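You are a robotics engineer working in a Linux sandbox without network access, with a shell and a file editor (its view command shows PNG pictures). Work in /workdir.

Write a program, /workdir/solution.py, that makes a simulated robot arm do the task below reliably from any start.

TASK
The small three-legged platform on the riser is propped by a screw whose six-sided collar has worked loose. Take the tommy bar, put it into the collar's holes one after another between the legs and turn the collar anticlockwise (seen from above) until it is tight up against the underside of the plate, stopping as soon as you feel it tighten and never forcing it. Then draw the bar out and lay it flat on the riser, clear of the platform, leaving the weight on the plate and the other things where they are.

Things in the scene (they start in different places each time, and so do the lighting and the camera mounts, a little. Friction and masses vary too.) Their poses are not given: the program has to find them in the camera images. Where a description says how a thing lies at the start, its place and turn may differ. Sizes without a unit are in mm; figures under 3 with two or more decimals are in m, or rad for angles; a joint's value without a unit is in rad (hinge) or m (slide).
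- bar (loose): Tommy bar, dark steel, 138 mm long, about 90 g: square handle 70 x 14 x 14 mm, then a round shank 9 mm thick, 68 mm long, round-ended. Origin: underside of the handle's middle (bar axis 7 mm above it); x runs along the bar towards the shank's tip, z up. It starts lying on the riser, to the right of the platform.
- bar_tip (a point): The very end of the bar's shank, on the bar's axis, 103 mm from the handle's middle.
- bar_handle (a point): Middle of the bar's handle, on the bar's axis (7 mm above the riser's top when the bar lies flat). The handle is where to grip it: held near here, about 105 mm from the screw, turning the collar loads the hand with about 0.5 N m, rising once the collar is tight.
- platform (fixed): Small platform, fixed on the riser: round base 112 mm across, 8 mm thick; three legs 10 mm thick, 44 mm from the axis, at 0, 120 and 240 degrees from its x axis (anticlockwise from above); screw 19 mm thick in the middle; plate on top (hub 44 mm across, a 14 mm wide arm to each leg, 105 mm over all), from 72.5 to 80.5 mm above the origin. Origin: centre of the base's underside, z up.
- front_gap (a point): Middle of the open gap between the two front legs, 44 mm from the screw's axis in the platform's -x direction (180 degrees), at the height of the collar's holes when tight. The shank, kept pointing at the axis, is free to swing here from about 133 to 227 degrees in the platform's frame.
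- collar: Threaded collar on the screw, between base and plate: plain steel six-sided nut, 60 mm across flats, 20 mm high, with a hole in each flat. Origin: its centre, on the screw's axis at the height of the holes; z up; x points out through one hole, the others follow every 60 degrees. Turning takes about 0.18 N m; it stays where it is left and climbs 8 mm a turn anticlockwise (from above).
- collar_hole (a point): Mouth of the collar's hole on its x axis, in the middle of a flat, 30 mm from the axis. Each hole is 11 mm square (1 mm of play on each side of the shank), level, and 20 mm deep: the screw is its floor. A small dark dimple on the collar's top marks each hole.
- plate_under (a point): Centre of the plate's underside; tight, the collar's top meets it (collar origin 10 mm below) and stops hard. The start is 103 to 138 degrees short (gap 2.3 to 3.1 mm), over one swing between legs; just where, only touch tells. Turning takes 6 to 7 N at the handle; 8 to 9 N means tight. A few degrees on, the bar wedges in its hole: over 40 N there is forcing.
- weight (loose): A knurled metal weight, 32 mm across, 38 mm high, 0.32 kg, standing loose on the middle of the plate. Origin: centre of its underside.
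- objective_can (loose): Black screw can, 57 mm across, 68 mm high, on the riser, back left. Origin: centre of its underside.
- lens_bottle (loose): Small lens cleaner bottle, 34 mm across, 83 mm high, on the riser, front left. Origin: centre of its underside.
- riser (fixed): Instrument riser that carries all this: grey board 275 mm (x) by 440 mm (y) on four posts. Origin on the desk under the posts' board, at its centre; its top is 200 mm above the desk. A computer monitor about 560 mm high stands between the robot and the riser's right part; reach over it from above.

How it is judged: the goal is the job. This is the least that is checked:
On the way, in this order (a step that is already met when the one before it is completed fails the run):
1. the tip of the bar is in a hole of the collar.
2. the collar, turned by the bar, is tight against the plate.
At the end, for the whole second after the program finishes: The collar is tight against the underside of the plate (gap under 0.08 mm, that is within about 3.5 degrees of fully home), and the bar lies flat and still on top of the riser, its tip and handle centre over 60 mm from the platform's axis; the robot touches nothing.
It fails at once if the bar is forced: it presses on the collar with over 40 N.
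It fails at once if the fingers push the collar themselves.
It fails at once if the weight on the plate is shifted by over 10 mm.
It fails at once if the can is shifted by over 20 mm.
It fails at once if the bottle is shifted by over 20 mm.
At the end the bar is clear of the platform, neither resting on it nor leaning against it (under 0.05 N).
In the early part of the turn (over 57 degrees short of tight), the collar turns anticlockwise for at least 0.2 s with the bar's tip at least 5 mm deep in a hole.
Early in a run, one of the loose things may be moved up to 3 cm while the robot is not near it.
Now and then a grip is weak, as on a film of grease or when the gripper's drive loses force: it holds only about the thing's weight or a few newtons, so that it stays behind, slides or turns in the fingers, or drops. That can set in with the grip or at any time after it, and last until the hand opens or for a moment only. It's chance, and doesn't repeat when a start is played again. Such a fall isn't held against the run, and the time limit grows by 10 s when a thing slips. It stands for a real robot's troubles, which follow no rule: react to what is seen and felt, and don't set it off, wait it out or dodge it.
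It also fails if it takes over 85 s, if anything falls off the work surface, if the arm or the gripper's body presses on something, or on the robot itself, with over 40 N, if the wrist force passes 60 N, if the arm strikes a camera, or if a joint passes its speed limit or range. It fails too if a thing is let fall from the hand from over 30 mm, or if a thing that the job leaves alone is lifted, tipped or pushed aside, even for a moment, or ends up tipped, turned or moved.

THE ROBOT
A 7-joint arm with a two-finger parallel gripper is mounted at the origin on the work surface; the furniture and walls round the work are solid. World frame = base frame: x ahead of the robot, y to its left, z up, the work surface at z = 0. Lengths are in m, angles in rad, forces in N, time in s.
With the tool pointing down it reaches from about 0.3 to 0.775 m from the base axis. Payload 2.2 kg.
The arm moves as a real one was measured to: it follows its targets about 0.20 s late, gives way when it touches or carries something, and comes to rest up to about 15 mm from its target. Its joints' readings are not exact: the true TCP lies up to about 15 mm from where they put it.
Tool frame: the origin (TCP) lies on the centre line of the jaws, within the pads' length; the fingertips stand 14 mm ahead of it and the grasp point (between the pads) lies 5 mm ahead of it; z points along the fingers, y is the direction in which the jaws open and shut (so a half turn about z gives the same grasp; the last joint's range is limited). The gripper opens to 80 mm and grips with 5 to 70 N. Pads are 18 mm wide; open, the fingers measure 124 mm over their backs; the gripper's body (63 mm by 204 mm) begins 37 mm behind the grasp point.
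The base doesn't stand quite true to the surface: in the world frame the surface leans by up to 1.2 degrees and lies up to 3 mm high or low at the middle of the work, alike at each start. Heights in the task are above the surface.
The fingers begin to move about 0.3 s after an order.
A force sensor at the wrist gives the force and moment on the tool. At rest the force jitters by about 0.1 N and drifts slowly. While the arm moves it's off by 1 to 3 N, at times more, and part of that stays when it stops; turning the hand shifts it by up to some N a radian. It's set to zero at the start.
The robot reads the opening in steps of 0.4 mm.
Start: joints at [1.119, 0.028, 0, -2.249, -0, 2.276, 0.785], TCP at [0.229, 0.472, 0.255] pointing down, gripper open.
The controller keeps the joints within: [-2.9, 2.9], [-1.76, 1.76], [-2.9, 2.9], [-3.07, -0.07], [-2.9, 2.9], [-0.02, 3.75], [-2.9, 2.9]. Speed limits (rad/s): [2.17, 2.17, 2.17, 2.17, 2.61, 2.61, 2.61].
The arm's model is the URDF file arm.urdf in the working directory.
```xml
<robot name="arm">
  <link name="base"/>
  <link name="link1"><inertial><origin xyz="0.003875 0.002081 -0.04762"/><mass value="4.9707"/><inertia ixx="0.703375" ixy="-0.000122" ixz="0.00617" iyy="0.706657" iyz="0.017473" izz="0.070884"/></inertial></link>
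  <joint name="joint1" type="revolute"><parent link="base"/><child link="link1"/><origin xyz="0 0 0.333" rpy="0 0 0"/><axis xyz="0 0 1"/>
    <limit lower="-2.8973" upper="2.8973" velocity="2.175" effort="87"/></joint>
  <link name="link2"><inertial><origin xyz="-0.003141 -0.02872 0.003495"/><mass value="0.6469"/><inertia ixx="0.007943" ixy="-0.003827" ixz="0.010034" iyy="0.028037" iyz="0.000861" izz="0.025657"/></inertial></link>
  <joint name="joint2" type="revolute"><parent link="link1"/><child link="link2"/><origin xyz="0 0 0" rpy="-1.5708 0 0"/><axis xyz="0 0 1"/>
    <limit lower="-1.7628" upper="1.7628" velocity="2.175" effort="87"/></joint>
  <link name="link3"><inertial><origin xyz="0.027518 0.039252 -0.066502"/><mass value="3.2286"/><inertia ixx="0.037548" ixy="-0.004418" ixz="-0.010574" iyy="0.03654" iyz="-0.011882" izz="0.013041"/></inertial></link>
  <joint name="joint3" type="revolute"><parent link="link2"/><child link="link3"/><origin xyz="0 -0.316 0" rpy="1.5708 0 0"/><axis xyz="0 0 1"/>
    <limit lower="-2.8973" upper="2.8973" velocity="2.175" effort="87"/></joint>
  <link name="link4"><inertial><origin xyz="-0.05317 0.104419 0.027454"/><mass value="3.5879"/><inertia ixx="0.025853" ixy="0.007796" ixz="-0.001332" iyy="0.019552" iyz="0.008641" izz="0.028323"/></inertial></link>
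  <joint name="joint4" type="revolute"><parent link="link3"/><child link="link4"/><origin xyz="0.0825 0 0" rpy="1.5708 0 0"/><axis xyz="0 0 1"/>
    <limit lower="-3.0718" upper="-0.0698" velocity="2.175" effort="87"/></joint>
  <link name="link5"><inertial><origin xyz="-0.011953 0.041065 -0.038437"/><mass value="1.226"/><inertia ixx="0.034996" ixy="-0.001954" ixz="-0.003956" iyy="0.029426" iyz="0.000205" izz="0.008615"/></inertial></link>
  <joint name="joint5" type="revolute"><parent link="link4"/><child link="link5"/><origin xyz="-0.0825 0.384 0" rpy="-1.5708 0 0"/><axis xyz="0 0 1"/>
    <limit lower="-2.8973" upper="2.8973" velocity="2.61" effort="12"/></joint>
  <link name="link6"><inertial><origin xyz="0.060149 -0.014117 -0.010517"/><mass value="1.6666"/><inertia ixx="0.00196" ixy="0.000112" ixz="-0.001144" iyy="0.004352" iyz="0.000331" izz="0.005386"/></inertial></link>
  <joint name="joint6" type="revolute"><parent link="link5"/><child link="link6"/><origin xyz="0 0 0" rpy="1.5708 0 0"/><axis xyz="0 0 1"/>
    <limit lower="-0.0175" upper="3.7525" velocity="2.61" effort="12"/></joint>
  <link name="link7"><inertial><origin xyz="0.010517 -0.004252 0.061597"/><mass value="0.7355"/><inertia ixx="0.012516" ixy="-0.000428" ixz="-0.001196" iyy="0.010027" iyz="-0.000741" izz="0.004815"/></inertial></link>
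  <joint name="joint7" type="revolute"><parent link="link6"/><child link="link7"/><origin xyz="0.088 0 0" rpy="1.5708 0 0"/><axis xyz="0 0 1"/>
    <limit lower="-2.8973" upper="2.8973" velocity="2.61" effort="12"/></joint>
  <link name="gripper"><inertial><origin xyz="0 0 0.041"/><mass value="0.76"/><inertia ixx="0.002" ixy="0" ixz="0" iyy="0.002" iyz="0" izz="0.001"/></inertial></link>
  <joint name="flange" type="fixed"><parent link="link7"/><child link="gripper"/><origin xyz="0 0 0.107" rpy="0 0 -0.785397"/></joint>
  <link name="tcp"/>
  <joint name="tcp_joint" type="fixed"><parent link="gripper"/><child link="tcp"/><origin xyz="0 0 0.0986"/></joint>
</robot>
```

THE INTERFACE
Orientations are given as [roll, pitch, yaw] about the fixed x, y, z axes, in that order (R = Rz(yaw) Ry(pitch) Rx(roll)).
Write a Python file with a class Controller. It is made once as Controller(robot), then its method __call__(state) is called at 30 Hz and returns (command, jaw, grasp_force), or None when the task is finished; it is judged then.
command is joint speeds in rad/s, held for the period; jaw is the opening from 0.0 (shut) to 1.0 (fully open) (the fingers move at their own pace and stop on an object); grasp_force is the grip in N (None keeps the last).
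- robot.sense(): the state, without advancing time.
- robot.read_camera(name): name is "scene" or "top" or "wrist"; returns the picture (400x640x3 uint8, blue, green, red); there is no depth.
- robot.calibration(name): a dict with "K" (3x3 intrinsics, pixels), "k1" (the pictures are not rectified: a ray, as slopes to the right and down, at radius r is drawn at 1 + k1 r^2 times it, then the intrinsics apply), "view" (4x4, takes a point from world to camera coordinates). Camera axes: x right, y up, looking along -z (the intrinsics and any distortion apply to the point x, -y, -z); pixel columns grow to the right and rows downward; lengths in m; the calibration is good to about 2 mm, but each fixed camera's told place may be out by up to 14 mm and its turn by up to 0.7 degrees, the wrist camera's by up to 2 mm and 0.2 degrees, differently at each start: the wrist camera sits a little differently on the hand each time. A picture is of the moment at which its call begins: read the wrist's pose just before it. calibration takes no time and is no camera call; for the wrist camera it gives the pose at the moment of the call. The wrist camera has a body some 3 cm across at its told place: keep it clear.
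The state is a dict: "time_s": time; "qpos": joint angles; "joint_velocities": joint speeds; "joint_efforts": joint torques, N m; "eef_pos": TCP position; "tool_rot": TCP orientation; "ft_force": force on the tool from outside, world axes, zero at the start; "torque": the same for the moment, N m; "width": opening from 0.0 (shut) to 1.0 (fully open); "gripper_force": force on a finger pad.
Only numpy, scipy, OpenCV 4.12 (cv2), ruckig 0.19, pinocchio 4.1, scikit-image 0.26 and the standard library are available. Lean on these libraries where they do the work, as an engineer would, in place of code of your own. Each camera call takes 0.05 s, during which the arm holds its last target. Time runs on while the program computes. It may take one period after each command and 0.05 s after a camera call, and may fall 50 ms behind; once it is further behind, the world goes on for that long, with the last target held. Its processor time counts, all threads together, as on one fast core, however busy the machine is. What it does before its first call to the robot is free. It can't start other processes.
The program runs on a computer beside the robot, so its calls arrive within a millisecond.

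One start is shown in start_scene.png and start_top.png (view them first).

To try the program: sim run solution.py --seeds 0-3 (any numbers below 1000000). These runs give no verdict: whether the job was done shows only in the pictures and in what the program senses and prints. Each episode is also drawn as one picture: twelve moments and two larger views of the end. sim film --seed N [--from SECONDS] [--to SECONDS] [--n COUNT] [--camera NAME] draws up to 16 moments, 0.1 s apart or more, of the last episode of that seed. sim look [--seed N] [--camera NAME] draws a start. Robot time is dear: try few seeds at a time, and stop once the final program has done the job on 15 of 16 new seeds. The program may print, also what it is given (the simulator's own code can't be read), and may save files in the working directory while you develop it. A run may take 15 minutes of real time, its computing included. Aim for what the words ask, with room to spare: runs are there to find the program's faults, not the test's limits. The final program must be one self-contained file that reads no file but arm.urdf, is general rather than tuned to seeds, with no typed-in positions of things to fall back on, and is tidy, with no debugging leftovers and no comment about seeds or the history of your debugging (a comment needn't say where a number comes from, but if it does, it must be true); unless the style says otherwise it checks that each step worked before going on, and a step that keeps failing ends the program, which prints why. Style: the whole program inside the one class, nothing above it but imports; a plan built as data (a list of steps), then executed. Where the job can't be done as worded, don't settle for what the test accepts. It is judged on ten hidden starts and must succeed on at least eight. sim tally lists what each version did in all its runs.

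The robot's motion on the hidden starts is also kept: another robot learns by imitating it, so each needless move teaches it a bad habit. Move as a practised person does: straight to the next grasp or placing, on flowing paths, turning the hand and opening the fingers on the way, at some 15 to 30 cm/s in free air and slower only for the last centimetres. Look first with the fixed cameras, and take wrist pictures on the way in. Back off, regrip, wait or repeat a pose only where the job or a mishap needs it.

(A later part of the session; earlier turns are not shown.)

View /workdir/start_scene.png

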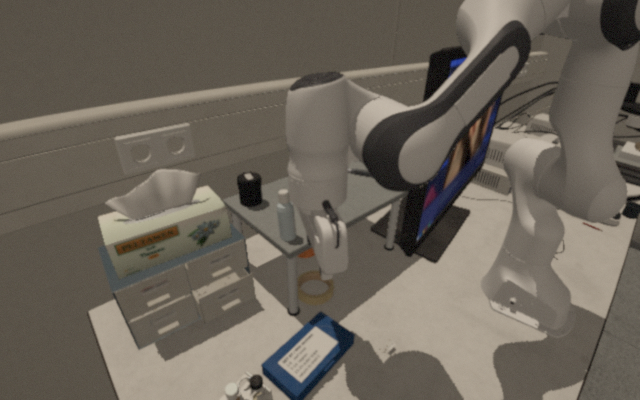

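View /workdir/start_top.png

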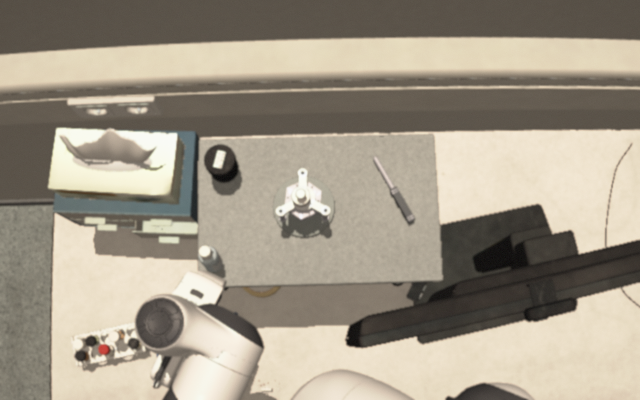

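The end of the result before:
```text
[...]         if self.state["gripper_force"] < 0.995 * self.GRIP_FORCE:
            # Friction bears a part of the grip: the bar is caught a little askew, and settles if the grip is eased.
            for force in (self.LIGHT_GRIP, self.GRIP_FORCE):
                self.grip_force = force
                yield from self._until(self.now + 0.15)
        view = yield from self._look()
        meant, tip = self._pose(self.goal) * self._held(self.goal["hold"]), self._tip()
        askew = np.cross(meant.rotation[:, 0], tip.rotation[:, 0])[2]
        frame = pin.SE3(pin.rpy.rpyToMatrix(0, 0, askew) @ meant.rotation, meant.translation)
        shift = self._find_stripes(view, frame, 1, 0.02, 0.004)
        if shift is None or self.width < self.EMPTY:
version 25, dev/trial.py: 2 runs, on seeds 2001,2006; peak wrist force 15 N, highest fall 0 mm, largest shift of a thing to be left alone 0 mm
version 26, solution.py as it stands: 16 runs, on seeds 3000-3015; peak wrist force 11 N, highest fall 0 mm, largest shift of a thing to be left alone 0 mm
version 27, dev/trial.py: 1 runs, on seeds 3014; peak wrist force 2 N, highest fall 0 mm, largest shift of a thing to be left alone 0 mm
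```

```bash
cd /workdir && sim run solution.py --seeds 3016-3018
```

```text
seed 3016: ran (31.1 s, 0.08 s of it while the program computed)
  peaks (forces smoothed over 0.04 s; joint_speed as a share of its limit): {'wrist_N': 10.61, 'joint_speed': 0.71}
  printed:
    Done: the collar is tight after 136 degrees and the bar is laid down.
seed 3017: ran (7.22 s, 0.17 s of it while the program computed)
  peaks (forces smoothed over 0.04 s; joint_speed as a share of its limit): {'wrist_N': 2.89, 'joint_speed': 0.76}
  printed:
    reach: the can, the bottle or the monitor leaves no room to swing the bar from hole to hole; giving up.
seed 3018: ran (30.62 s, 0.09 s of it while the program computed)
  peaks (forces smoothed over 0.04 s; joint_speed as a share of its limit): {'wrist_N': 10.23, 'joint_speed': 0.69}
  printed:
    Done: the collar is tight after 122 degrees and the bar is laid down.
seed 3016 drawn, picture: /workdir/pics/film_73_3016.png
seed 3017 drawn, picture: /workdir/pics/film_73_3017.png
seed 3018 drawn, picture: /workdir/pics/film_73_3018.png
3 run
```

```bash
cd /workdir && sim look --seed 3017 --camera top; sim look --seed 3002 --camera top; cat dev/a73.py dev/a63.py; ls dev/l*.png | wc -l
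```

View /workdir/pics/film_73_3017.png

```text
picture: /workdir/pics/look_207.png
picture: /workdir/pics/look_208.png
import pickle,glob,sys,cv2,numpy as np,pinocchio as pin
s=int(sys.argv[1])
cv2.imwrite('dev/w.png',np.hstack([cv2.resize(cv2.imread('dev/l%d.png'%s)[:,53:587],(600,450)),cv2.imread(sorted(glob.glob('pics/film_*_%d.png'%s))[-1])[675:]]))
src=open('solution.py').read().replace("            if room > enough","            print(room,np.degrees([*tilt,self.first_heading,self.last_heading]))\n            if room > enough");g={};exec(src,g);C=g['Controller']
np.set_printoptions(precision=1,suppress=True,linewidth=220)
cal=pickle.load(open(glob.glob('dev/probe_*.pkl')[0],'rb'))['top'][1]
c=C(None);v=c.View(cv2.imread('dev/l%d.png'%s,0).astype(np.float32),cal['K'],cal['k1'],pin.SE3(np.diag([1.,-1,-1,1])@cal['view']))
fd=c._find_legs(v,c._under_camera(v,.2805),(.3,.45),.001);c.top_axis=np.r_[fd[0][:2],.2];c.cal=np.r_[np.zeros(15),c.top_axis,fd[1],0]
c.duct=c._find_duct(v,c.axis-[0,.18,0])-c.axis[0];b=c._find_bar(v,c.axis+[c.duct-.13,-.18,.007],.13);c.bar=b[0]-c.axis,b[1];e,w=c._find_monitor(v);c.monitor=e-c.axis[:2],w;c._see_loose_things(v)
c.cal[15:17]+=np.array([.213,.211])-e
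print(c.axis*1e3,np.degrees(fd[1]),c.bar[0]*1e3,np.degrees(b[1]),{k:v*1e3 for k,v in c.loose.items()})
c.goal,op=c._choose_place(c.bar);print(c.goal['hold']*1e3)
try:c._choose_swing()
except Exception as e: print(e)
import pickle,sys,time,numpy as np
np.set_printoptions(precision=0,suppress=True,linewidth=220)
src=open('solution.py').read()
if 'room[best]' not in src: src=src.replace("fine[last[best]]))","fine[last[best]],room[best]))").replace("self.last_heading = max(","self.last_heading,self.room = max(")
else: src=src.replace("            if room > enough","            self.room=room\n            if room > enough")
g={};exec(src,g);C=g['Controller']
R=[]
for f,cal,bar,loose,mon,duct in pickle.load(open('dev/starts2.pkl','rb')):
    c=C(None);c.cal=cal.copy();c.loose=loose;c.bar=bar
    c.cal[15:17]=.5*(np.array([.213,.211])-mon[0])+.5*np.array([.599-duct,.211-mon[0][1]])
    c.monitor=np.array([.213,.211])-c.axis[:2],np.array([np.sin(.11),-np.cos(.11)]);c.duct=.599-c.axis[0]
    try:
        gr,op=c._choose_place(c.bar)
        c.goal=gr;P=c._pose(gr);c._choose_swing();pl,_=c._choose_place(c.bar,gr['hold'])
    except Exception as e: print(f,e,getattr(c,'room',None),{k:v*1e3 for k,v in loose.items()});continue
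    H=np.linspace(c.first_heading,c.last_heading,9);m=min(c._swing_room(h,np.zeros((0,4))) for h in H)
    R.append((c.room,'%s %s yaw %.0f bar %s %.0f grip %.0f open %.0f mon %.0f hand %.0f | lean,first,last %s room %.1f (mon %.1f) can %s bottle %s'%(f[-7:-4],c.axis[:2]*1e3,np.degrees(cal[18]),bar[0][:2]*1e3,np.degrees(bar[1]),gr['hold'][0]*1e3,op*1e3,1e3*c._monitor_room(P),1e3*c._hand_room(P,op,np.vstack(c._balls())),np.degrees([c.skew,c.roll,c.lean,c.lean_from,c.first_heading,c.last_heading]),c.room*1e3,m*1e3,1e3*loose['can'],1e3*loose.get('bottle',0)),c._monitor_room(P),c._hand_room(P,op,np.vstack(c._balls())),c._monitor_room(c._pose(pl))))
for r in sorted(R):
    if r[0]<.005 or '[ 12' in r[1] or min(r[2:])<.005: print(r[1],'laymon %.0f'%(1e3*r[4]))
from collections import Counter
print(Counter(r[1].split('first,last')[1][:17] for r in R))
4
```

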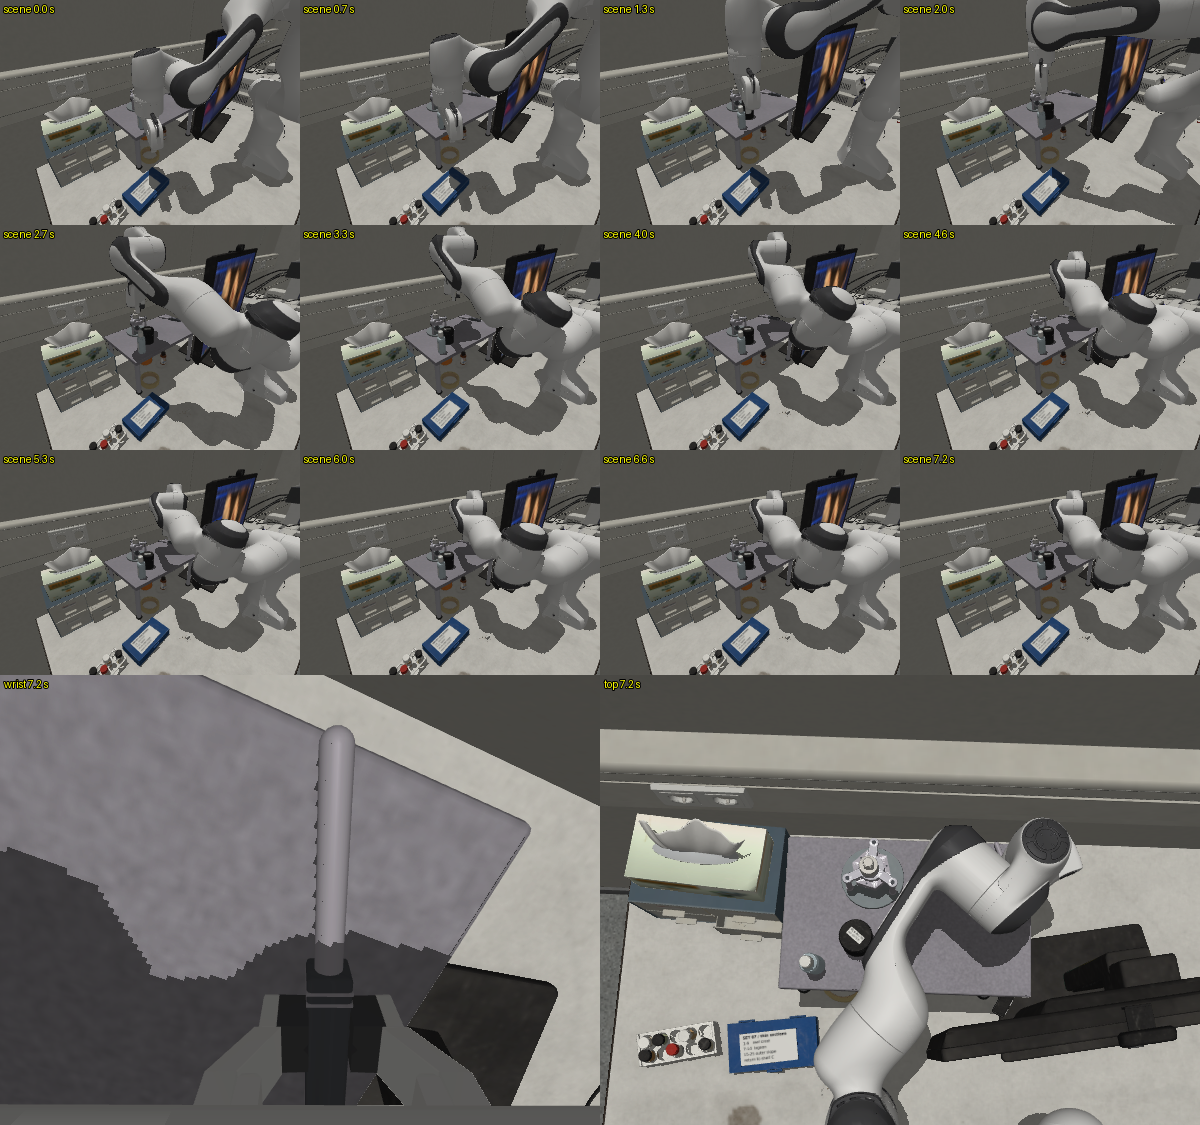

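```bash
cd /workdir && cp pics/look_207.png dev/l3017.png; cp pics/look_208.png dev/l3002.png; ls dev/l*.png; for s in 3017 3002 1000; do python -m dev.a73 $s 2>&1 | tail -7; done; python -m dev.a63
```

```bash
cd /workdir && cat dev/wrap.py dev/swing.py dev/a70.py; ls dev | grep -v '^a[0-9]' | grep -v '^e[0-9]' | tr '\n' ' '
```

```text
dev/l2001.png
dev/l2006.png
dev/l3002.png
dev/l3014.png
dev/l3017.png
[497.2 305.7 200. ] -5.6078682005015805 [ -51.8 -244.3    7. ] 20.000000000000004 {'can': array([-115.4,   26. ]), 'bottle': array([-158.8,  106.4])}
[88.   0.  10.8  0.   0. ]
-0.02966467431414177 [  0.    0.    0.    0.  -47.6  33.9]
-0.02966467431414177 [  0.    0.    0.    0.  -47.6  33.9]
-0.02966467431414177 [  0.    0.    0.    0.  -47.6  33.9]
the can, the bottle or the monitor leaves no room to swing the bar from hole to hole
[489.8 341.9 200. ] 2.2412873455954365 [ -28.6 -229.6    7. ] 35.000000000000014 {'can': array([-109. ,  -77.6]), 'bottle': array([-160.2,  103.2])}
[88.   0.  10.8  0.   0. ]
-0.013185233214073229 [  0.    0.   44.  -10.  -39.8  21.4]
-0.013185233214073229 [  0.    0.   44.  -10.  -39.8  21.4]
-0.013185233214073229 [  0.    0.   44.  -10.  -39.8  21.4]
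the can, the bottle or the monitor leaves no room to swing the bar from hole to hole
Traceback (most recent call last):
  File "/workdir/dev/a73.py", line 3, in <module>
    cv2.imwrite('dev/w.png',np.hstack([cv2.resize(cv2.imread('dev/l%d.png'%s)[:,53:587],(600,450)),cv2.imread(sorted(glob.glob('pics/film_*_%d.png'%s))[-1])[675:]]))
                                                  ~~~~~~~~~~~~~~~~~~~~~~~~~~~^^^^^^^^^^
TypeError: 'NoneType' object is not subscriptable
dev/looks/209.png the can, the bottle or the monitor leaves no room to swing the bar from hole to hole -0.0038011221568569464 {'can': array([108.,  81.]), 'bottle': array([-84.,  88.])}
dev/looks/229.png the can, the bottle or the monitor leaves no room to swing the bar from hole to hole -0.017466025412606306 {'can': array([ -32., -103.]), 'bottle': array([-147.,   29.])}
dev/looks/268.png the can, the bottle or the monitor leaves no room to swing the bar from hole to hole -0.015281835758245496 {'can': array([-102.,   58.]), 'bottle': array([-137.,  126.])}
dev/looks/275.png the can, the bottle or the monitor leaves no room to swing the bar from hole to hole -0.03201295822769897 {'can': array([-119.,  -31.]), 'bottle': array([-126.,   52.])}
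dev/looks/319.png the can, the bottle or the monitor leaves no room to swing the bar from hole to hole -0.015318881777904806 {'can': array([-93., -76.]), 'bottle': array([-147.,   84.])}
dev/looks/338.png the can, the bottle or the monitor leaves no room to swing the bar from hole to hole -0.022961642119000317 {'can': array([-122.,   46.]), 'bottle': array([-104.,  -55.])}
232 [486. 325.] yaw -3 bar [ -69. -248.] 30 grip 88 open 40 mon 22 hand 86 | lean,first,last [  4. -18.  18. -20. -25.  36.] room -1.5 (mon 27.2) can [48. 95.] bottle [-92.  78.] laymon 22
329 [488. 201.] yaw 11 bar [ -33. -123.] 20 grip 88 open 47 mon 15 hand 8 | lean,first,last [  0.   0.  44. -25. -31.  30.] room -0.8 (mon -2.8) can [ 18. 172.] bottle [-151.  209.] laymon 15
234 [449. 342.] yaw -1 bar [ -18. -221.] 35 grip 88 open 40 mon 41 hand 66 | lean,first,last [  4. -18.  18. -20. -22.  39.] room -0.8 (mon 10.9) can [79. 86.] bottle [-118.   72.] laymon 41
220 [499. 202.] yaw 14 bar [ -74. -136.] 25 grip 88 open 40 mon 14 hand 26 | lean,first,last [  4.   0.   0.   0. -28.  53.] room -0.1 (mon -0.2) can [ 30. 224.] bottle [-148.  221.] laymon 14
335 [466. 314.] yaw -1 bar [ -11. -247.] 30 grip 88 open 40 mon 11 hand 48 | lean,first,last [  4. -18.  18. -20. -23.  38.] room 0.0 (mon 6.3) can [75. 87.] bottle [-114.   75.] laymon 11
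_20 [462. 314.] yaw 5 bar [ -13. -213.] 20 grip 88 open 40 mon 27 hand 48 | lean,first,last [  0.   0.  15.   3. -17.  44.] room 4.6 (mon 6.5) can [ 61. 102.] bottle [-112.   90.] laymon 27
264 [440. 313.] yaw -10 bar [   0. -258.] 15 grip 88 open 70 mon 13 hand 57 | lean,first,last [  0. -18.  33. -20. -31.  30.] room 5.0 (mon 13.2) can [ 87. 109.] bottle [-58.  89.] laymon 13
201 [479. 329.] yaw 9 bar [ -59. -216.] 20 grip 88 open 40 mon 37 hand 63 | lean,first,last [  0.   0.   0.   0. -19.  49.] room 13.6 (mon 23.9) can [ 12. 108.] bottle [-153.  102.] laymon 37
267 [492. 220.] yaw -9 bar [ -43. -131.] 25 grip 88 open 43 mon 22 hand 11 | lean,first,last [  0.   0.  26. -25. -51.  17.] room 15.3 (mon 15.9) can [ 12. 190.] bottle [-125.  224.] laymon 22
Counter({' [  0.   0.  26. ': 86, ' [  0.   0.   0. ': 41, ' [  0.   0.  15. ': 28, ' [  0.   0.  35. ': 12, ' [  0.   0.  44. ': 10, ' [  4. -18.  18. ': 8, ' [  0. -18.  18. ': 6, ' [  4.   0.   0. ': 2, ' [  0. -18.  33. ': 1})
```

```text

import pickle, time, traceback, os
Base=Controller
class Rob:
    def __init__(s,r,c): s.r=r;s.c=c
    def __getattr__(s,k): return getattr(s.r,k)
    def read_camera(s,n):
        st=s.r.sense();cal=s.r.calibration(n);im=s.r.read_camera(n);c=s.c
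        c.pics.append(dict(name=n,st=st,c=cal,im=im,cal=np.copy(getattr(c,'cal',0)),step=c.step,goal=dict(getattr(c,'goal',{})),bar=getattr(c,'bar',None)));return im
def frames(g):
    F={}
    while g is not None and g.gi_frame is not None: F[g.gi_code.co_name]=g.gi_frame.f_locals;g=g.gi_yieldfrom
    return F
class Controller(Base):
    def __init__(s,r):
        s.pics=[];s.log=[];s.laststep=None;s.step='';s.cals=[];s.shifts=[];s.notes=[];s.steps=[];s.t0=0;Base.__init__(s,Rob(r,s))
    def _calibrate(s,v):
        a=s.cal;r=Base._calibrate(s,v)
        if r is not None:
            g=s.sightings[-1];s.cals.append('%.1f:%d/%.1f'%(s.now,len(g.wanted)//2,np.abs(g.jacobian@((a-s.prior)/s.SPREAD)-g.wanted).max()))
        return r
    def _shift_in_hand(s,v):
        r=Base._shift_in_hand(s,v);s.shifts.append('%.1f:'%s.now+('None' if r is None else '%.2f,%.2f'%tuple(r[:2]*1e3)));return r
    def _find_dimples(s,v):
        r=Base._find_dimples(s,v);ref=s.hole if s.hole is not None else s._holes() or 0
        s.notes.append('%.1f:%s%.0f'%(s.now,'' if s.hole is None else '*',np.degrees(s._wrap(ref,np.pi/3)))+str(np.degrees(s._wrap(r-ref,np.pi/3)).round(1).tolist()).replace(' ',''));return r
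    def _see_hanging(s,v):
        r=Base._see_hanging(s,v);print('   hanging',r if r is None else (r*[1e3,57.3,57.3,57.3]).round(1));return r
    def _see_bar(s,v,*a):
        r=Base._see_bar(s,v,*a);print('   see_bar %.1f'%s.now,r,(s.bar[0]*1e3).round(1),round(np.degrees(s.bar[1]),1),'room %.0f'%(1e3*s._bar_room(*s.bar)));return r
    def __call__(s,st):
        if 'hook' in globals(): hook(s,st)
        try: c=Base.__call__(s,st)
        except Exception: print(traceback.format_exc());c=None
        F=frames(s.script)
        if len(F)>1: s.step=list(F)[1]
        if s.step!=s.laststep or c is None:
            s.laststep=s.step;s.t0=st['time_s'];s.steps.append('%.1f%s(%.0f)'%(st['time_s'],s.step,np.degrees(s.turned)))
        if 'hook2' in globals() and c is not None: c=hook2(s,st,c)
        if c is not None:
            T=F.get('_turn');T=(s.now,T['bearing'],s.goal['heading'],T['force'],T['effort'],T['wedge'],T['moving'],T['ease']) if T and 'share' not in T and 'wedge' in T else None
            s.log.append(dict(st=st,cmd=c[0],err=F['_tick']['error'],course=F['_tick']['course'],tip=s._tip().homogeneous,axis=s.axis.copy(),turn=T,step=s.step,cal=s.cal.copy(),load=s.load.copy()))
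        else:
            np.set_printoptions(precision=1,suppress=True,linewidth=200)
            print(*s.steps);print('shifts',*s.shifts);print('collar',*s.notes);print('hold',hasattr(s,'tip_in_camera') and 1e3*s._latest()['hold'],'cal',1e3*(s.cal-s.prior),1e3*s.axis);print('innov',*s.cals);print('swing',np.degrees([getattr(s,k,0) for k in('skew','roll','lean','lean_from','first_heading','last_heading')]),'loose',{k:v*1e3 for k,v in s.loose.items()},'monitor',1e3*(s.monitor[0]+s.axis[:2]),1e2*s.monitor[1])
            n=len([f for f in os.listdir('/workdir/dev/runs')])
            pickle.dump((s.log,s.pics,(s.wrist_mount.homogeneous,s.top_axis)),open('/workdir/dev/runs/%03d.pkl'%n,'wb'));print('saved',n)
        return c
# one insertion, swing and withdrawal on the offline arm and collar model
from dev.arm import *
import sys
from collections import deque
from multiprocessing import Pool
def fk(q): pin.framesForwardKinematics(m,D,q);return D.oMf[F].homogeneous.copy()
def one(a):
    file,lean,h0,side,tight,fr,plotit=a
    g={};exec(open(file).read(),g);Base=g['Controller']
    class C(Base):
        def _check_hold(s): yield from s._tick(lead=.035);A.step(np.zeros(7),12);T[0]+=.05
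        def _latest(s): return {}
        def _plan(s,*a): return deque([s.wait,s._insert,s._turn,s._withdraw,s.wait])
        def wait(s): yield from s._until(s.now+.6)
    c=C(None);c.top_axis=np.array([.472,.253,.2]);c.cal=np.r_[np.zeros(15),c.top_axis,0,0];c.lean,c.lean_from=np.radians([lean,-25]);h0=np.radians(h0)
    c.first_heading,c.last_heading=np.radians([-31,34]);c.turned=1.8 if tight else 0;c.efforts=[6.5]*30 if tight else []
    c.goal=dict(c._at_hole(h0,.04),hold=c._hold_at(.015),elbow=1.,arm=np.zeros(9));q=c.posture
    for _ in range(8): q=c._solve(c._pose(c.goal),q,c.SHOULDER_OUT)
    A=Arm(q,fr);T=[0.];c.shoulder_start=q[:2];c.target=q;c.history=deque([(-1/30,q)],8);c.period=1/30;c.trim=A.b.copy()
    W=np.zeros(6);col=[h0,0];rng=np.random.default_rng(0);stop=h0+np.radians(tight or 999)
    def ext(X):
        W[:]=0;col[1]=0;tip=X.act(np.array([.088,0,.0108]));ax=X.rotation[:,0];tip=tip+side*1e-3*np.array([-ax[1],ax[0],0]);d=c.axis-tip
        if np.hypot(*d[:2])>.026: return W
        for it in range(30):
            h=col[0];n=np.array([np.sin(h),-np.cos(h),0]);tq=0;W[:]=0;col[1]=0
            for P in (tip-.0045*ax,tip+ax*(d[:2]@ax[:2]-.03)):
                e=(P-c.axis)@n;f=1.2e4*(e-np.clip(e,-.001,.001));tq+=f*np.hypot(*(P-c.axis)[:2]);W[:]+=np.r_[-f*n,np.cross(P-X.translation,-f*n)];col[1]+=abs(f)
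            if abs(tq)<.195 or (col[0]>stop and tq>0): break
            col[0]+=(tq-np.sign(tq)*.19)/20
        return W
    A.ext=ext;L=[]
    while T[0]<12:
        X=fk(A.q);R=X[:3,:3]
        st=dict(time_s=T[0],qpos=A.q.copy(),joint_velocities=A.v.copy(),eef_pos=X[:3,3],tool_rot=pin.rpy.matrixToRpy(R),ft_force=W[:3]+.25*rng.normal(size=3),torque=W[3:]+np.cross(R@c.HAND_MOMENT,[0,0,-1])+.01*rng.normal(size=3),width=.175,gripper_force=70.)
        o=c(st)
        if o is None: break
        A.step(o[0]);T[0]+=1/30;L.append((T[0],o[0],col[1],np.degrees(col[0]),np.linalg.norm(W[:3]),A.v.copy()))
    G=lambda i:np.array([l[i] for l in L])
    if plotit: plot(G(0),[('cmd',G(1)),('v',G(5)),('hole F, wrist F',np.c_[G(2),G(4)]),('collar',G(3))],H=220)
    return G(2).max(),G(4).max(),np.sqrt((np.diff(G(1),axis=0)**2).mean()),np.degrees(col[0]-(stop if tight else c.last_heading)),c.tight==bool(tight),T[0]
if __name__=='__main__':
    np.set_printoptions(precision=2,suppress=True,linewidth=200)
    if len(sys.argv)>2: print(one((sys.argv[1],*map(float,sys.argv[2:7]),True)));sys.exit()
    S=[(lean,h0,side,tight,fr) for lean in (0,44,65) for h0,tight in ((-30,0),(-3,0),(10,0),(-30,28),(-30,3),(-30,55)) for side,fr in ((-.8,.85),(.8,1.15),(0,1))]
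    R=np.array(Pool(8).map(one,[(sys.argv[1],*s,False) for s in S]),float).reshape(-1,3,6)
    for s,r in zip(S[::3],R): print(s[0],s[1],s[3],'hole',r[:,0].round(0),'wrist',r[:,1].round(1),'rough %.2f'%r[:,2].max(),'end',r[:,3].round(1),'ok',r[:,4].min(),'t %.1f'%r[:,5].mean())
import pickle,sys,numpy as np,pinocchio as pin
from solution import Controller as C
for n in map(int,sys.argv[1:]):
    log,pics,(wm,ta)=pickle.load(open('dev/runs/%03d.pkl'%n,'rb'));c=C(None);c.top_axis=ta;zero=None;o=[];prev=''
    for l in log:
        if l['step']=='_insert' and prev!='_insert': t0=l['st']['time_s'];zero=None;o.append([0,0,0])
        prev=l['step']
        if l['step'] not in('_insert','_turn','_withdraw'): continue
        if zero is None:
            if l['st']['time_s']>t0+.28: zero=l['load']
            continue
        H=c._hand(l['st']['qpos'],l['cal']);f,m=(l['load']-zero).reshape(2,3)@(H.rotation*[1,-1,-1]);tip=l['tip'];depth=.03-(l['axis']-tip[:3,3])[:2]@tip[:2,0]
        if depth<.009: continue
        x=l['course']['hold'][0]-depth;w=f[1]*x-m[2];ft=w/(depth-.0045);tot=abs(ft)+abs(f[1]+ft)
        if tot>o[-1][0]: o[-1]=[tot,l['st']['time_s'],l['step']]
    print(n,*['%.0fN@%.1f%s'%tuple(x) for x in o])
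arm.py b2.png b3.png c2.py c3.py c4.py c5.py col.py ed.py ex1.pkl ex1.py fake.py go.sh hA.py hB.py hC.py hD.py k1.py l2001.png l2006.png l3002.png l3014.png l3017.png looks m0.png m1.png obs.pkl part1.py probe.py probe_1799213181755.pkl probe_cap.py runs s.png show.py solution_ctx2.py solution_pre_skew.py starts.pkl starts2.pkl starts_old.pkl swing.py t.png t1.py t2.png t2.py trial.py tune.py u.py v21.py v24.py v26.py v28_unrun.py v4.py v5.py vA.py vAB.py vAB2.py vB.py vC.py vD.py w.png wrap.py
```

```bash
cd /workdir && grep -n "skew\|TIP_IN\|pitch\|_depth()" solution.py | grep -v askew; cat dev/ed.py; cat > dev/a77.py <<'E'
import pickle,sys,numpy as np
for n in range(28,37):
    log,pics,(wm,ta)=pickle.load(open('dev/runs/%03d.pkl'%n,'rb'));o=[];prev=''
    for l in log:
        if l['turn'] is None: prev='';continue
        if not prev: o.append([]);prev=1
        tip=l['tip'];o[-1].append((30-1e3*(l['axis']-tip[:3,3])[:2]@tip[:2,0],1e3*(tip[2,3]-l['course']['aim'][2])))
    print(n,*['d %.1f[%.1f %.1f] z[%.1f %.1f] |'%(a[0,0],a[:,0].min(),a[:,0].max(),a[:,1].min(),a[:,1].max()) for a in map(np.array,o)])
E
python -m dev.a77
```

```text
18:        roll, pitch          the hand's turn to the left about the bar, and the angle by which the tip is raised
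20:        skew                 the bar's turn to the left in the hole, about its mouth; it grows as the tip comes out
21:        hold                 the tip's place, pitch and yaw in the TCP's frame
59:    TIP_OUT, TIP_IN = 0.040, 0.013
94:        self.skew = self.roll = self.lean = self.lean_from = 0.0
480:    def _unskewed(self, c):
482:        heading = c["heading"] + c["skew"] * np.interp(c["back"], (self.TIP_IN, self.TIP_OUT), (1, 3))
484:        return dict(c, aim=aim, heading=heading, skew=0.0)
488:        c = self._unskewed(c)
490:        turn = pin.rpy.rpyToMatrix(-roll - c["roll"], dip - c["pitch"], c["heading"])
491:        tip = c["aim"] - turn[:, 0] * c["back"] - [0, 0, dip * (self.MOUTH_RADIUS + self.TIP_IN) / 2]
607:        return dict(aim=point, heading=heading, back=-hold[0], hold=hold, lean=0.0, roll=0.0, pitch=0.0, skew=0.0)
659:        return dict(aim=aim, heading=heading, back=back, lean=self.lean, roll=self.roll, pitch=0.0, skew=self.skew)
668:        stages = [(0, back) for back in np.linspace(self.TIP_OUT, self.TIP_IN, 3)]
670:                 for lead, back in (*stages, (self.HOLE_LAG - self.skew, self.TIP_IN))]
681:        Where the bottle is in the way, the hand is rolled to the right and at last the bar is skewed in the hole.
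691:        for skew, tilts, enough in ((0, plain, 0.008), (0, rolled, 0.004), (4, [plain[0], *rolled], -0.003)):
692:            for tilt in np.radians([(skew, *tilt) for tilt in tilts]):
693:                self.skew, self.roll, self.lean, self.lean_from = tilt
700:            self.skew, self.roll, self.lean, self.lean_from = tilt
954:        end = self._move(1.1, back=self.TIP_IN)
957:        while self.now < end or (self._depth() < 0.014 and self.now < end + 0.5):
965:        if self._depth() < 0.012:
972:        mouth = tip.translation - tip.rotation[:, 0] * self._depth()
981:        self.goal = self._unskewed(self.goal)
1027:        slack = self.hole + max(0.02 - self.skew, 0) - max(ease, 0)
1028:        self._move(0.3, heading=slack, skew=self.skew, aim=np.r_[self.axis[:2], self.goal["aim"][2]])
1042:        while self._depth() > -0.002:
1131:        if self._depth() + slid > 0.004:
1135:        if self._depth() + slid < 0.01:
1143:        """The depth, pitch and skew of a bar that hangs in the hole, rolled by this much, or None if none does."""
1163:        """The depth, pitch, skew and roll of the hanging bar: the middle of the longest run of rolls that fit."""
1190:        yield from self._until(self._move(0.9, **self._at_hole(self.hole, self.TIP_IN), **self._latest()))
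1197:        end = self._move(0.9, aim=self._raised(self.goal["aim"]), pitch=0.0, hold=hold)
class Ed:
    def __init__(s,f='solution.py'): s.f=f;s.s=open(f).read()
    def rep(s,a,b):
        assert s.s.count(a)==1,(s.s.count(a),a);s.s=s.s.replace(a,b)
    def between(s,a,b,new):
        i=s.s.index(a);j=s.s.index(b,i) if b else len(s.s);s.s=s.s[:i]+new+s.s[j:]
    def save(s): open(s.f,'w').write(s.s)
28
29 d 15.9[15.9 16.8] z[-0.9 -0.2] | d 16.7[16.7 17.4] z[-1.3 0.0] | d 16.6[16.6 17.4] z[-1.2 0.1] |
30 d 16.1[16.1 17.1] z[-0.6 -0.4] | d 16.3[16.3 17.2] z[-1.2 -0.5] | d 16.2[16.2 17.1] z[-1.1 -0.4] |
31 d 16.1[16.1 17.0] z[-1.3 -0.0] | d 16.4[16.4 17.2] z[-1.0 0.2] | d 16.6[16.6 17.2] z[-0.7 0.1] |
32 d 15.6[15.6 16.9] z[-1.4 0.1] | d 16.6[16.6 17.5] z[-1.5 0.1] | d 16.6[16.6 17.4] z[-1.3 0.1] |
33 d 16.0[6.0 21.4] z[-10.7 0.6] | d 16.1[15.8 17.9] z[-2.7 -1.6] | d 16.4[16.0 17.9] z[-2.6 -1.7] |
34 d 15.9[15.9 17.3] z[-1.9 -0.2] | d 17.2[16.8 18.6] z[-2.0 0.3] | d 17.2[17.1 18.5] z[-2.3 0.3] |
35 d 16.4[16.4 17.0] z[-0.7 -0.2] | d 15.8[15.8 16.7] z[-0.6 -0.2] | d 15.9[15.9 16.7] z[-0.6 -0.2] |
36 d 15.6[15.2 18.2] z[-0.9 0.2] | d 16.4[16.4 17.3] z[-2.2 0.6] | d 16.7[16.7 17.7] z[-2.1 0.6] | d 16.8[16.8 17.7] z[-0.6 0.6] |
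```

```bash
cd /workdir && sed -n 476,494p solution.py; sed -n 664,704p solution.py; cat > dev/e65.py <<'E'
from dev.ed import Ed
import shutil;shutil.copy('dev/v26.py','solution.py')
e=Ed()
e.rep("""and the angle by which the tip is raised
""","""and the tip's rise about the hole's mouth
""")
e.rep("        skew                 the bar's turn to the left in the hole, about its mouth; it grows as the tip comes out\n","")
e.rep("HOLE_DEPTH, HOLE_PLAY = 0.020, 0.001","HOLE_DEPTH, HOLE_PLAY, SHANK_HALF = 0.020, 0.001, 0.0045")
e.rep("    TIP_OUT, TIP_IN = 0.040, 0.013\n","    TIP_OUT, TIP_IN = 0.040, 0.013\n")
e.rep("self.skew = self.roll","self.rake = self.roll")
e.between("    def _unskewed","    def _solve",'''    def _pose(self, c):
        """The TCP's pose for the coordinates c. The bar dips about the middle of the hole."""
        roll, dip = self._tilt(c["lean"], c["heading"])
        turn = pin.rpy.rpyToMatrix(-roll - c["roll"], dip - c["pitch"], c["heading"])
        mouth = c["aim"] - self.MOUTH_RADIUS * self._ahead(c["heading"])
        tip = mouth + turn[:, 0] * (self.MOUTH_RADIUS - c["back"]) + [0, 0, dip * (self.MOUTH_RADIUS - self.TIP_IN) / 2]
        return pin.SE3(turn, tip) * self._held(c["hold"]).inverse()

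''')
e.between("        shapes = {","    def _monitor_room",'''        loose = []
        for name, place in self.loose.items():
            radius, height = self.SIZES[name]
            rim = [(radius - 0.001) * self._ahead(angle) for angle in np.radians(range(0, 360, 10))]
            loose += [[*(self.axis + [*place, height - 0.002] + point), 0.003] for point in rim]
            loose += [[*(self.axis + [*place, z]), radius + 0.002] for z in np.linspace(0.02, height - radius - 0.002, 3)]
        return np.array(fixed), np.reshape(loose, (-1, 4))

    @staticmethod
    def _box_room(frame, middles, halves, balls):
        """The least gap between the balls and boxes that are square to frame."""
        inside = np.abs(((balls[:, :3] - frame.translation) @ frame.rotation)[:, None] - middles) - halves
        gaps = np.linalg.norm(np.maximum(inside, 0), axis=2) + np.minimum(inside.max(axis=2), 0)
        return (gaps - balls[:, 3:]).min(initial=1.0)

    def _hand_room(self, pose, opening, balls):
        """The least gap between the balls and the gripper's body, its fingers, their tips and the wrist camera."""
        middles = [[0, 0, -0.077], [0, 0, -0.016], [0, 0, 0.007], [0.076, -0.009, -0.078]]
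        halves = [[0.0315, 0.102, 0.045], [0.011, opening / 2 + 0.022, 0.016], [0.01, opening / 2 + 0.013, 0.007],
                  [0.016, 0.016, 0.016]]
        return self._box_room(pose, middles, halves, balls)

''')
e.rep("    BOTTLE_CAP = 0.103  # where the cameras see it; to the touch the bottle is 83 mm high\n",
      '    SIZES = {"can": (0.0285, 0.068), "bottle": (0.017, 0.083)}  # radius and height\n    BOTTLE_CAP = 0.103  # where the cameras see it, higher than it is to the touch\n')
e.rep("roll=0.0, pitch=0.0, skew=0.0)","roll=0.0, pitch=0.0)")
e.rep("pitch=0.0, skew=self.skew)","pitch=-self.rake)")
e.rep("    def _at_hole(self, heading, back, height=None):\n",'''    @property
    def tip_in(self):
        """How far short of the axis the tip stays in a hole: the more the bar is raked, the sooner it would bind."""
        slack = self.SHANK_HALF + 2 * self.HOLE_PLAY - self.SHANK_HALF / np.cos(self.rake)
        return max(self.MOUTH_RADIUS - self.SHANK_HALF + 0.0005 - slack / max(np.sin(self.rake), 0.01), self.TIP_IN)

    def _at_hole(self, heading, back, height=None):
        """Coordinates that line the bar up with the hole at heading."""
''')
e.between("    def _swing_room","    def _transfer",'''    def _swing_room(self, heading, balls):
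        """The least gap to the monitor and the balls, on the way into the hole with this heading and when pushing."""
        stages = [(heading, back) for back in np.linspace(self.TIP_OUT, self.tip_in, 3)]
        poses = [self._pose({**self.goal, **self._at_hole(*stage)})
                 for stage in (*stages, (heading + self.HOLE_LAG, self.tip_in))]
        handle = [[-self.HANDLE_TO_TIP, 0, 0]], [[0.035, self.BAR_HALF, self.BAR_HALF]]
        rooms = [self._box_room(pose * self._held(self.goal["hold"]), *handle, balls) for pose in poses]
        rooms += [self._hand_room(pose, 2 * self.BAR_HALF, balls) for pose in poses]
        return min(*rooms, self._monitor_room(poses[0]), self._monitor_room(poses[-1]))

    def _choose_swing(self):
        """The hand's tilt and the range of the hole's headings that keep clear of the monitor, can and bottle.

        Where room is short, the hand is rolled to the right, and at last the bar is raked: its handle is raised.
        """
        balls, choices = self._balls()[1], []
        headings = self.cal[self.YAW] + np.linspace(self.SWING[0], self.SWING[1] - self.HOLE_LAG, 11)
        fine = np.linspace(headings[0], headings[-1], 41)
        first, last = np.triu_indices(len(fine), np.searchsorted(fine - fine[0], self.HOLE_STEP + np.radians(1)))
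        # Tilts in degrees: roll, lean, and the heading from which the lean sets in.
        plain = [(0, 0, 0), *itertools.product([0], (15, 26, 35, 44), (-25, -10)), (0, 15, 3), (0, 26, 3)]
        rolled = [(-18, 18, -20), (-18, 33, -20), (-18, 44, -20)]
        gentle = [(0, 0, 0), (0, 15, -25), (-18, 18, -20)]
        for rake, tilts, enough in ((0, plain, 0.008), (0, rolled, 0.005), (7, gentle, 0.005), (13, gentle, 0.005),
                                    (18, gentle, 0.004), (22, gentle, -0.002)):
            for tilt in np.radians([(rake, *tilt) for tilt in tilts]):
                self.rake, self.roll, self.lean, self.lean_from = tilt
                rooms = np.interp(fine, headings, [self._swing_room(heading, balls) for heading in headings])
                room = np.array([rooms[i:j + 1].min() for i, j in zip(first, last)])
                merit = 2 * np.minimum(room, 0.012) + 0.01 * (fine[last] - fine[first]) - 0.01 * self.lean ** 2
                best = merit.argmax()
                choices.append((merit[best], room[best], *tilt, fine[first[best]], fine[last[best]]))
            _, room, *tilt, self.first_heading, self.last_heading = max(choices)
            self.rake, self.roll, self.lean, self.lean_from = tilt
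            if room > enough:
                return
        raise self.Impasse("the can, the bottle or the monitor leaves no room to swing the bar from hole to hole")

''')
e.rep('''        return self.MOUTH_RADIUS - (self.axis - tip.translation)[:2] @ tip.rotation[:2, 0]
''','''        level = np.linalg.norm(tip.rotation[:2, 0])
        return (self.MOUTH_RADIUS - (self.axis - tip.translation)[:2] @ tip.rotation[:2, 0] / level) / level
''')
e.rep("        end = self._move(1.1, back=self.TIP_IN)\n","        end, depth = self._move(1.1, back=self.tip_in), self.MOUTH_RADIUS - self.tip_in\n")
e.rep("self._depth() < 0.014 and","self._depth() < 0.82 * depth and")
e.rep("self._depth() < 0.012:","self._depth() < 0.7 * depth:")
e.rep("        self.goal = self._unskewed(self.goal)\n","")
e.rep('''        slack = self.hole + max(0.02 - self.skew, 0) - max(ease, 0)
        self._move(0.3, heading=slack, skew=self.skew, aim=np.r_[self.axis[:2], self.goal["aim"][2]])
''','''        self._move(0.3, heading=self.hole + 0.02 - max(ease, 0), aim=np.r_[self.axis[:2], self.goal["aim"][2]])
''')
e.rep("self.MOUTH_RADIUS * pin.rpy.rpyToMatrix(0, -pitch, self.hole + askew)[:, 0]","self.MOUTH_RADIUS * self._ahead(self.hole + askew)")
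e.rep('''        back = self.MOUTH_RADIUS - depth
        return dict(aim=aim, heading=self.hole + askew, back=back, lean=0.0, roll=roll, pitch=pitch, skew=0.0)''','''        return dict(aim=aim, heading=self.hole + askew, back=self.MOUTH_RADIUS - depth, lean=0.0, roll=roll, pitch=pitch)''')
e.rep("self._at_hole(self.hole, self.TIP_IN)","self._at_hole(self.hole, self.tip_in)")
e.save()
E
python -m dev.e65; sed -i "s/c.skew/c.rake/g; s/'\[ 12' in r\[1\]/'last [  0' not in r[1]/" dev/a63.py; sed -i "s/'skew'/'rake'/" dev/wrap.py; python -m dev.a63; for s in 3017 3002 3014; do python -m dev.a73 $s 2>&1 | tail -2; done; awk 'length>120' solution.py
```

```text
        """The roll that a lean gives at this heading, and the dip of the tip that goes with the steepest leans."""
        u = np.clip((heading - self.lean_from) / np.radians(45), 0, 1)
        return u * u * (3 - 2 * u) * np.array([lean, 0.45 * max(self.roll + lean - np.radians(35), 0)])

    def _unskewed(self, c):
        """The same line of the bar as the coordinates c give, told by its aim and heading alone."""
        heading = c["heading"] + c["skew"] * np.interp(c["back"], (self.TIP_IN, self.TIP_OUT), (1, 3))
        aim = c["aim"] + (self.MOUTH_RADIUS - 0.004) * (self._ahead(heading) - self._ahead(c["heading"]))
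        return dict(c, aim=aim, heading=heading, skew=0.0)

    def _pose(self, c):
        """The TCP's pose for the coordinates c. The bar dips about the middle of the hole."""
        c = self._unskewed(c)
        roll, dip = self._tilt(c["lean"], c["heading"])
        turn = pin.rpy.rpyToMatrix(-roll - c["roll"], dip - c["pitch"], c["heading"])
        tip = c["aim"] - turn[:, 0] * c["back"] - [0, 0, dip * (self.MOUTH_RADIUS + self.TIP_IN) / 2]
        return pin.SE3(turn, tip) * self._held(c["hold"]).inverse()

    def _solve(self, pose, q, shoulder, rounds=3):
        return dict(arm=self.cal[:9], hold=np.r_[held.translation, -np.arcsin(held.rotation[2, 0]), 0])

    def _swing_room(self, heading, balls):
        """The least gap to the monitor and the balls, on the way into the hole with this heading and when pushing."""
        stages = [(0, back) for back in np.linspace(self.TIP_OUT, self.TIP_IN, 3)]
        poses = [self._pose({**self.goal, **self._at_hole(heading + lead, back)})
                 for lead, back in (*stages, (self.HOLE_LAG - self.skew, self.TIP_IN))]
        tips = [pose * self._held(self.goal["hold"]) for pose in poses]
        bar = np.vstack([tip.translation - np.outer(np.linspace(0.06, 0.135, 7), tip.rotation[:, 0]) for tip in tips])
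        gaps = np.linalg.norm(bar[:, None] - balls[:, :3], axis=2) - balls[:, 3] - 0.009
        monitor = min(self._monitor_room(poses[0]), self._monitor_room(poses[-1]))
        monitor = max(monitor, monitor / 2)  # it cannot be shifted, so brushing it is the lesser evil
        return min(gaps.min(initial=1.0), monitor, *(self._hand_room(pose, 2 * self.BAR_HALF, balls) for pose in poses))

    def _choose_swing(self):
        """The hand's tilt and the range of the hole's headings that keep clear of the monitor, can and bottle.

        Where the bottle is in the way, the hand is rolled to the right and at last the bar is skewed in the hole.
        The ranges and shapes are generous, so the last resort accepts a room that is a little below zero.
        """
        headings = self.cal[self.YAW] + np.linspace(self.SWING[0], self.SWING[1] - self.HOLE_LAG, 11)
        fine = np.linspace(headings[0], headings[-1], 41)
        first, last = np.triu_indices(len(fine), np.searchsorted(fine - fine[0], self.HOLE_STEP + np.radians(1)))
        balls, choices = self._balls()[1], []
        # Tilts in degrees: roll, lean, and the heading from which the lean sets in.
        plain = [(0, 0, 0), *itertools.product([0], (15, 26, 35, 44), (-25, -10)), (0, 15, 3), (0, 26, 3)]
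        rolled = [(-18, 18, -20), (-18, 33, -20), (-18, 44, -20)]
        for skew, tilts, enough in ((0, plain, 0.008), (0, rolled, 0.004), (4, [plain[0], *rolled], -0.003)):
            for tilt in np.radians([(skew, *tilt) for tilt in tilts]):
                self.skew, self.roll, self.lean, self.lean_from = tilt
                rooms = np.interp(fine, headings, [self._swing_room(heading, balls) for heading in headings])
                room = np.array([rooms[i:j + 1].min() for i, j in zip(first, last)])
                merit = 2 * np.minimum(room, 0.012) + 0.01 * (fine[last] - fine[first]) - 0.01 * self.lean ** 2
                best = merit.argmax()
                choices.append((merit[best], room[best], *tilt, fine[first[best]], fine[last[best]]))
            _, room, *tilt, self.first_heading, self.last_heading = max(choices)
            self.skew, self.roll, self.lean, self.lean_from = tilt
            if room > enough:
                return
        raise self.Impasse("the can, the bottle or the monitor leaves no room to swing the bar from hole to hole")

dev/looks/338.png the can, the bottle or the monitor leaves no room to swing the bar from hole to hole -0.0030429368274310607 {'can': array([-122.,   46.]), 'bottle': array([-104.,  -55.])}
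275 [489. 356.] yaw -6 bar [ -36. -275.] 25 grip 88 open 40 mon 17 hand 46 | lean,first,last [ 22.   0.   0.   0. -48.  33.] room 4.0 (mon 124.9) can [-119.  -31.] bottle [-126.   52.] laymon 17
335 [466. 314.] yaw -1 bar [ -11. -247.] 30 grip 88 open 40 mon 11 hand 48 | lean,first,last [ 18. -18.  18. -20. -23.  38.] room 4.1 (mon 32.8) can [75. 87.] bottle [-114.   75.] laymon 11
242 [471. 320.] yaw -4 bar [ -17. -219.] 25 grip 88 open 40 mon 27 hand 45 | lean,first,last [ 13. -18.  18. -20. -26.  35.] room 5.0 (mon 30.7) can [56. 91.] bottle [-90.  90.] laymon 27
264 [440. 313.] yaw -10 bar [   0. -258.] 15 grip 88 open 70 mon 13 hand 57 | lean,first,last [  7. -18.  18. -20. -31.  30.] room 5.2 (mon 5.4) can [ 87. 109.] bottle [-58.  89.] laymon 13
209 [437. 319.] yaw -11 bar [  25. -181.] 30 grip 88 open 40 mon 44 hand 36 | lean,first,last [ 22. -18.  18. -20. -33.  28.] room 5.5 (mon 19.9) can [108.  81.] bottle [-84.  88.] laymon 44
_19 [451. 350.] yaw -6 bar [  19. -206.] 30 grip 88 open 40 mon 45 hand 33 | lean,first,last [  7. -18.  18. -20. -28.  33.] room 5.9 (mon 37.7) can [75. 75.] bottle [-111.  104.] laymon 45
232 [486. 325.] yaw -3 bar [ -69. -248.] 30 grip 88 open 40 mon 22 hand 86 | lean,first,last [ 22. -18.  18. -20. -25.  36.] room 6.5 (mon 61.8) can [48. 95.] bottle [-92.  78.] laymon 22
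268 [504. 312.] yaw 3 bar [ -85. -177.] 15 grip 88 open 40 mon 47 hand 46 | lean,first,last [ 22.   0.   0.   0. -39.  43.] room 6.8 (mon 104.5) can [-102.   58.] bottle [-137.  126.] laymon 47
222 [458. 334.] yaw 12 bar [ -13. -209.] 30 grip 88 open 40 mon 41 hand 48 | lean,first,last [ 18. -18.  18. -20. -10.  51.] room 7.7 (mon 44.8) can [64. 87.] bottle [-122.   59.] laymon 41
319 [502. 357.] yaw -2 bar [ -43. -236.] 10 grip 88 open 40 mon 34 hand 34 | lean,first,last [ 18.   0.  15. -25. -44.  17.] room 8.1 (mon 129.3) can [-93. -76.] bottle [-147.   84.] laymon 34
234 [449. 342.] yaw -1 bar [ -18. -221.] 35 grip 88 open 40 mon 41 hand 66 | lean,first,last [ 22. -18.  18. -20. -22.  39.] room 8.9 (mon 42.0) can [79. 86.] bottle [-118.   72.] laymon 41
342 [489. 320.] yaw -5 bar [ -47. -162.] 30 grip 88 open 40 mon 56 hand 27 | lean,first,last [ 18.   0.   0.   0. -47.  35.] room 9.0 (mon 102.3) can [ 44. 100.] bottle [-149.   88.] laymon 56
345 [492. 319.] yaw -4 bar [ -79. -214.] 30 grip 88 open 40 mon 36 hand 84 | lean,first,last [ 18. -18.  18. -20. -26.  36.] room 9.1 (mon 56.6) can [-64. 101.] bottle [-135.   88.] laymon 36
229 [499. 365.] yaw -1 bar [ -48. -249.] 45 grip 88 open 40 mon 37 hand 38 | lean,first,last [ 22.   0.   0.   0. -43.  39.] room 9.2 (mon 125.7) can [ -32. -103.] bottle [-147.   29.] laymon 37
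_20 [462. 314.] yaw 5 bar [ -13. -213.] 20 grip 88 open 40 mon 27 hand 48 | lean,first,last [  7. -18.  18. -20. -17.  44.] room 9.9 (mon 14.5) can [ 61. 102.] bottle [-112.   90.] laymon 27
294 [488. 319.] yaw -1 bar [ -24. -178.] 20 grip 88 open 40 mon 43 hand 21 | lean,first,last [ 18.   0.   0.   0. -23.  39.] room 12.3 (mon 100.7) can [ 35. 110.] bottle [-146.   87.] laymon 43
329 [488. 201.] yaw 11 bar [ -33. -123.] 20 grip 88 open 47 mon 15 hand 8 | lean,first,last [  7.   0.   0.   0. -31.  50.] room 16.7 (mon 17.0) can [ 18. 172.] bottle [-151.  209.] laymon 15
220 [499. 202.] yaw 14 bar [ -74. -136.] 25 grip 88 open 40 mon 14 hand 26 | lean,first,last [  7.   0.   0.   0. -28.  53.] room 27.9 (mon 27.8) can [ 30. 224.] bottle [-148.  221.] laymon 14
Counter({' [  0.   0.  26. ': 83, ' [  0.   0.   0. ': 39, ' [  0.   0.  15. ': 32, ' [  0.   0.  35. ': 13, ' [  0.   0.  44. ': 9, ' [  0. -18.  18. ': 5, ' [  7. -18.  18. ': 3, ' [ 22. -18.  18. ': 3, ' [ 18. -18.  18. ': 3, ' [ 22.   0.   0. ': 3, ' [  7.   0.   0. ': 2, ' [ 18.   0.   0. ': 2, ' [ 13. -18.  18. ': 1, ' [ 18.   0.  15. ': 1})
0.0028503777456981095 [ 18.    0.    0.    0.  -47.6  33.9]
0.007030217218823457 [ 22.    0.    0.    0.  -47.6  33.9]
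0.0011171252494971782 [ 13.    0.    0.    0.  -39.8  41.7]
0.007663747054860146 [ 18.    0.    0.    0.  -39.8  41.7]
-0.017025489271027323 [  0.    0.    0.    0.  -29.2  52.3]
0.01196070313845659 [  7.    0.    0.    0.  -29.2  52.3]
            loose += [[*(self.axis + [*place, z]), radius + 0.002] for z in np.linspace(0.02, height - radius - 0.002, 3)]
        return dict(aim=aim, heading=self.hole + askew, back=self.MOUTH_RADIUS - depth, lean=0.0, roll=roll, pitch=pitch)
```

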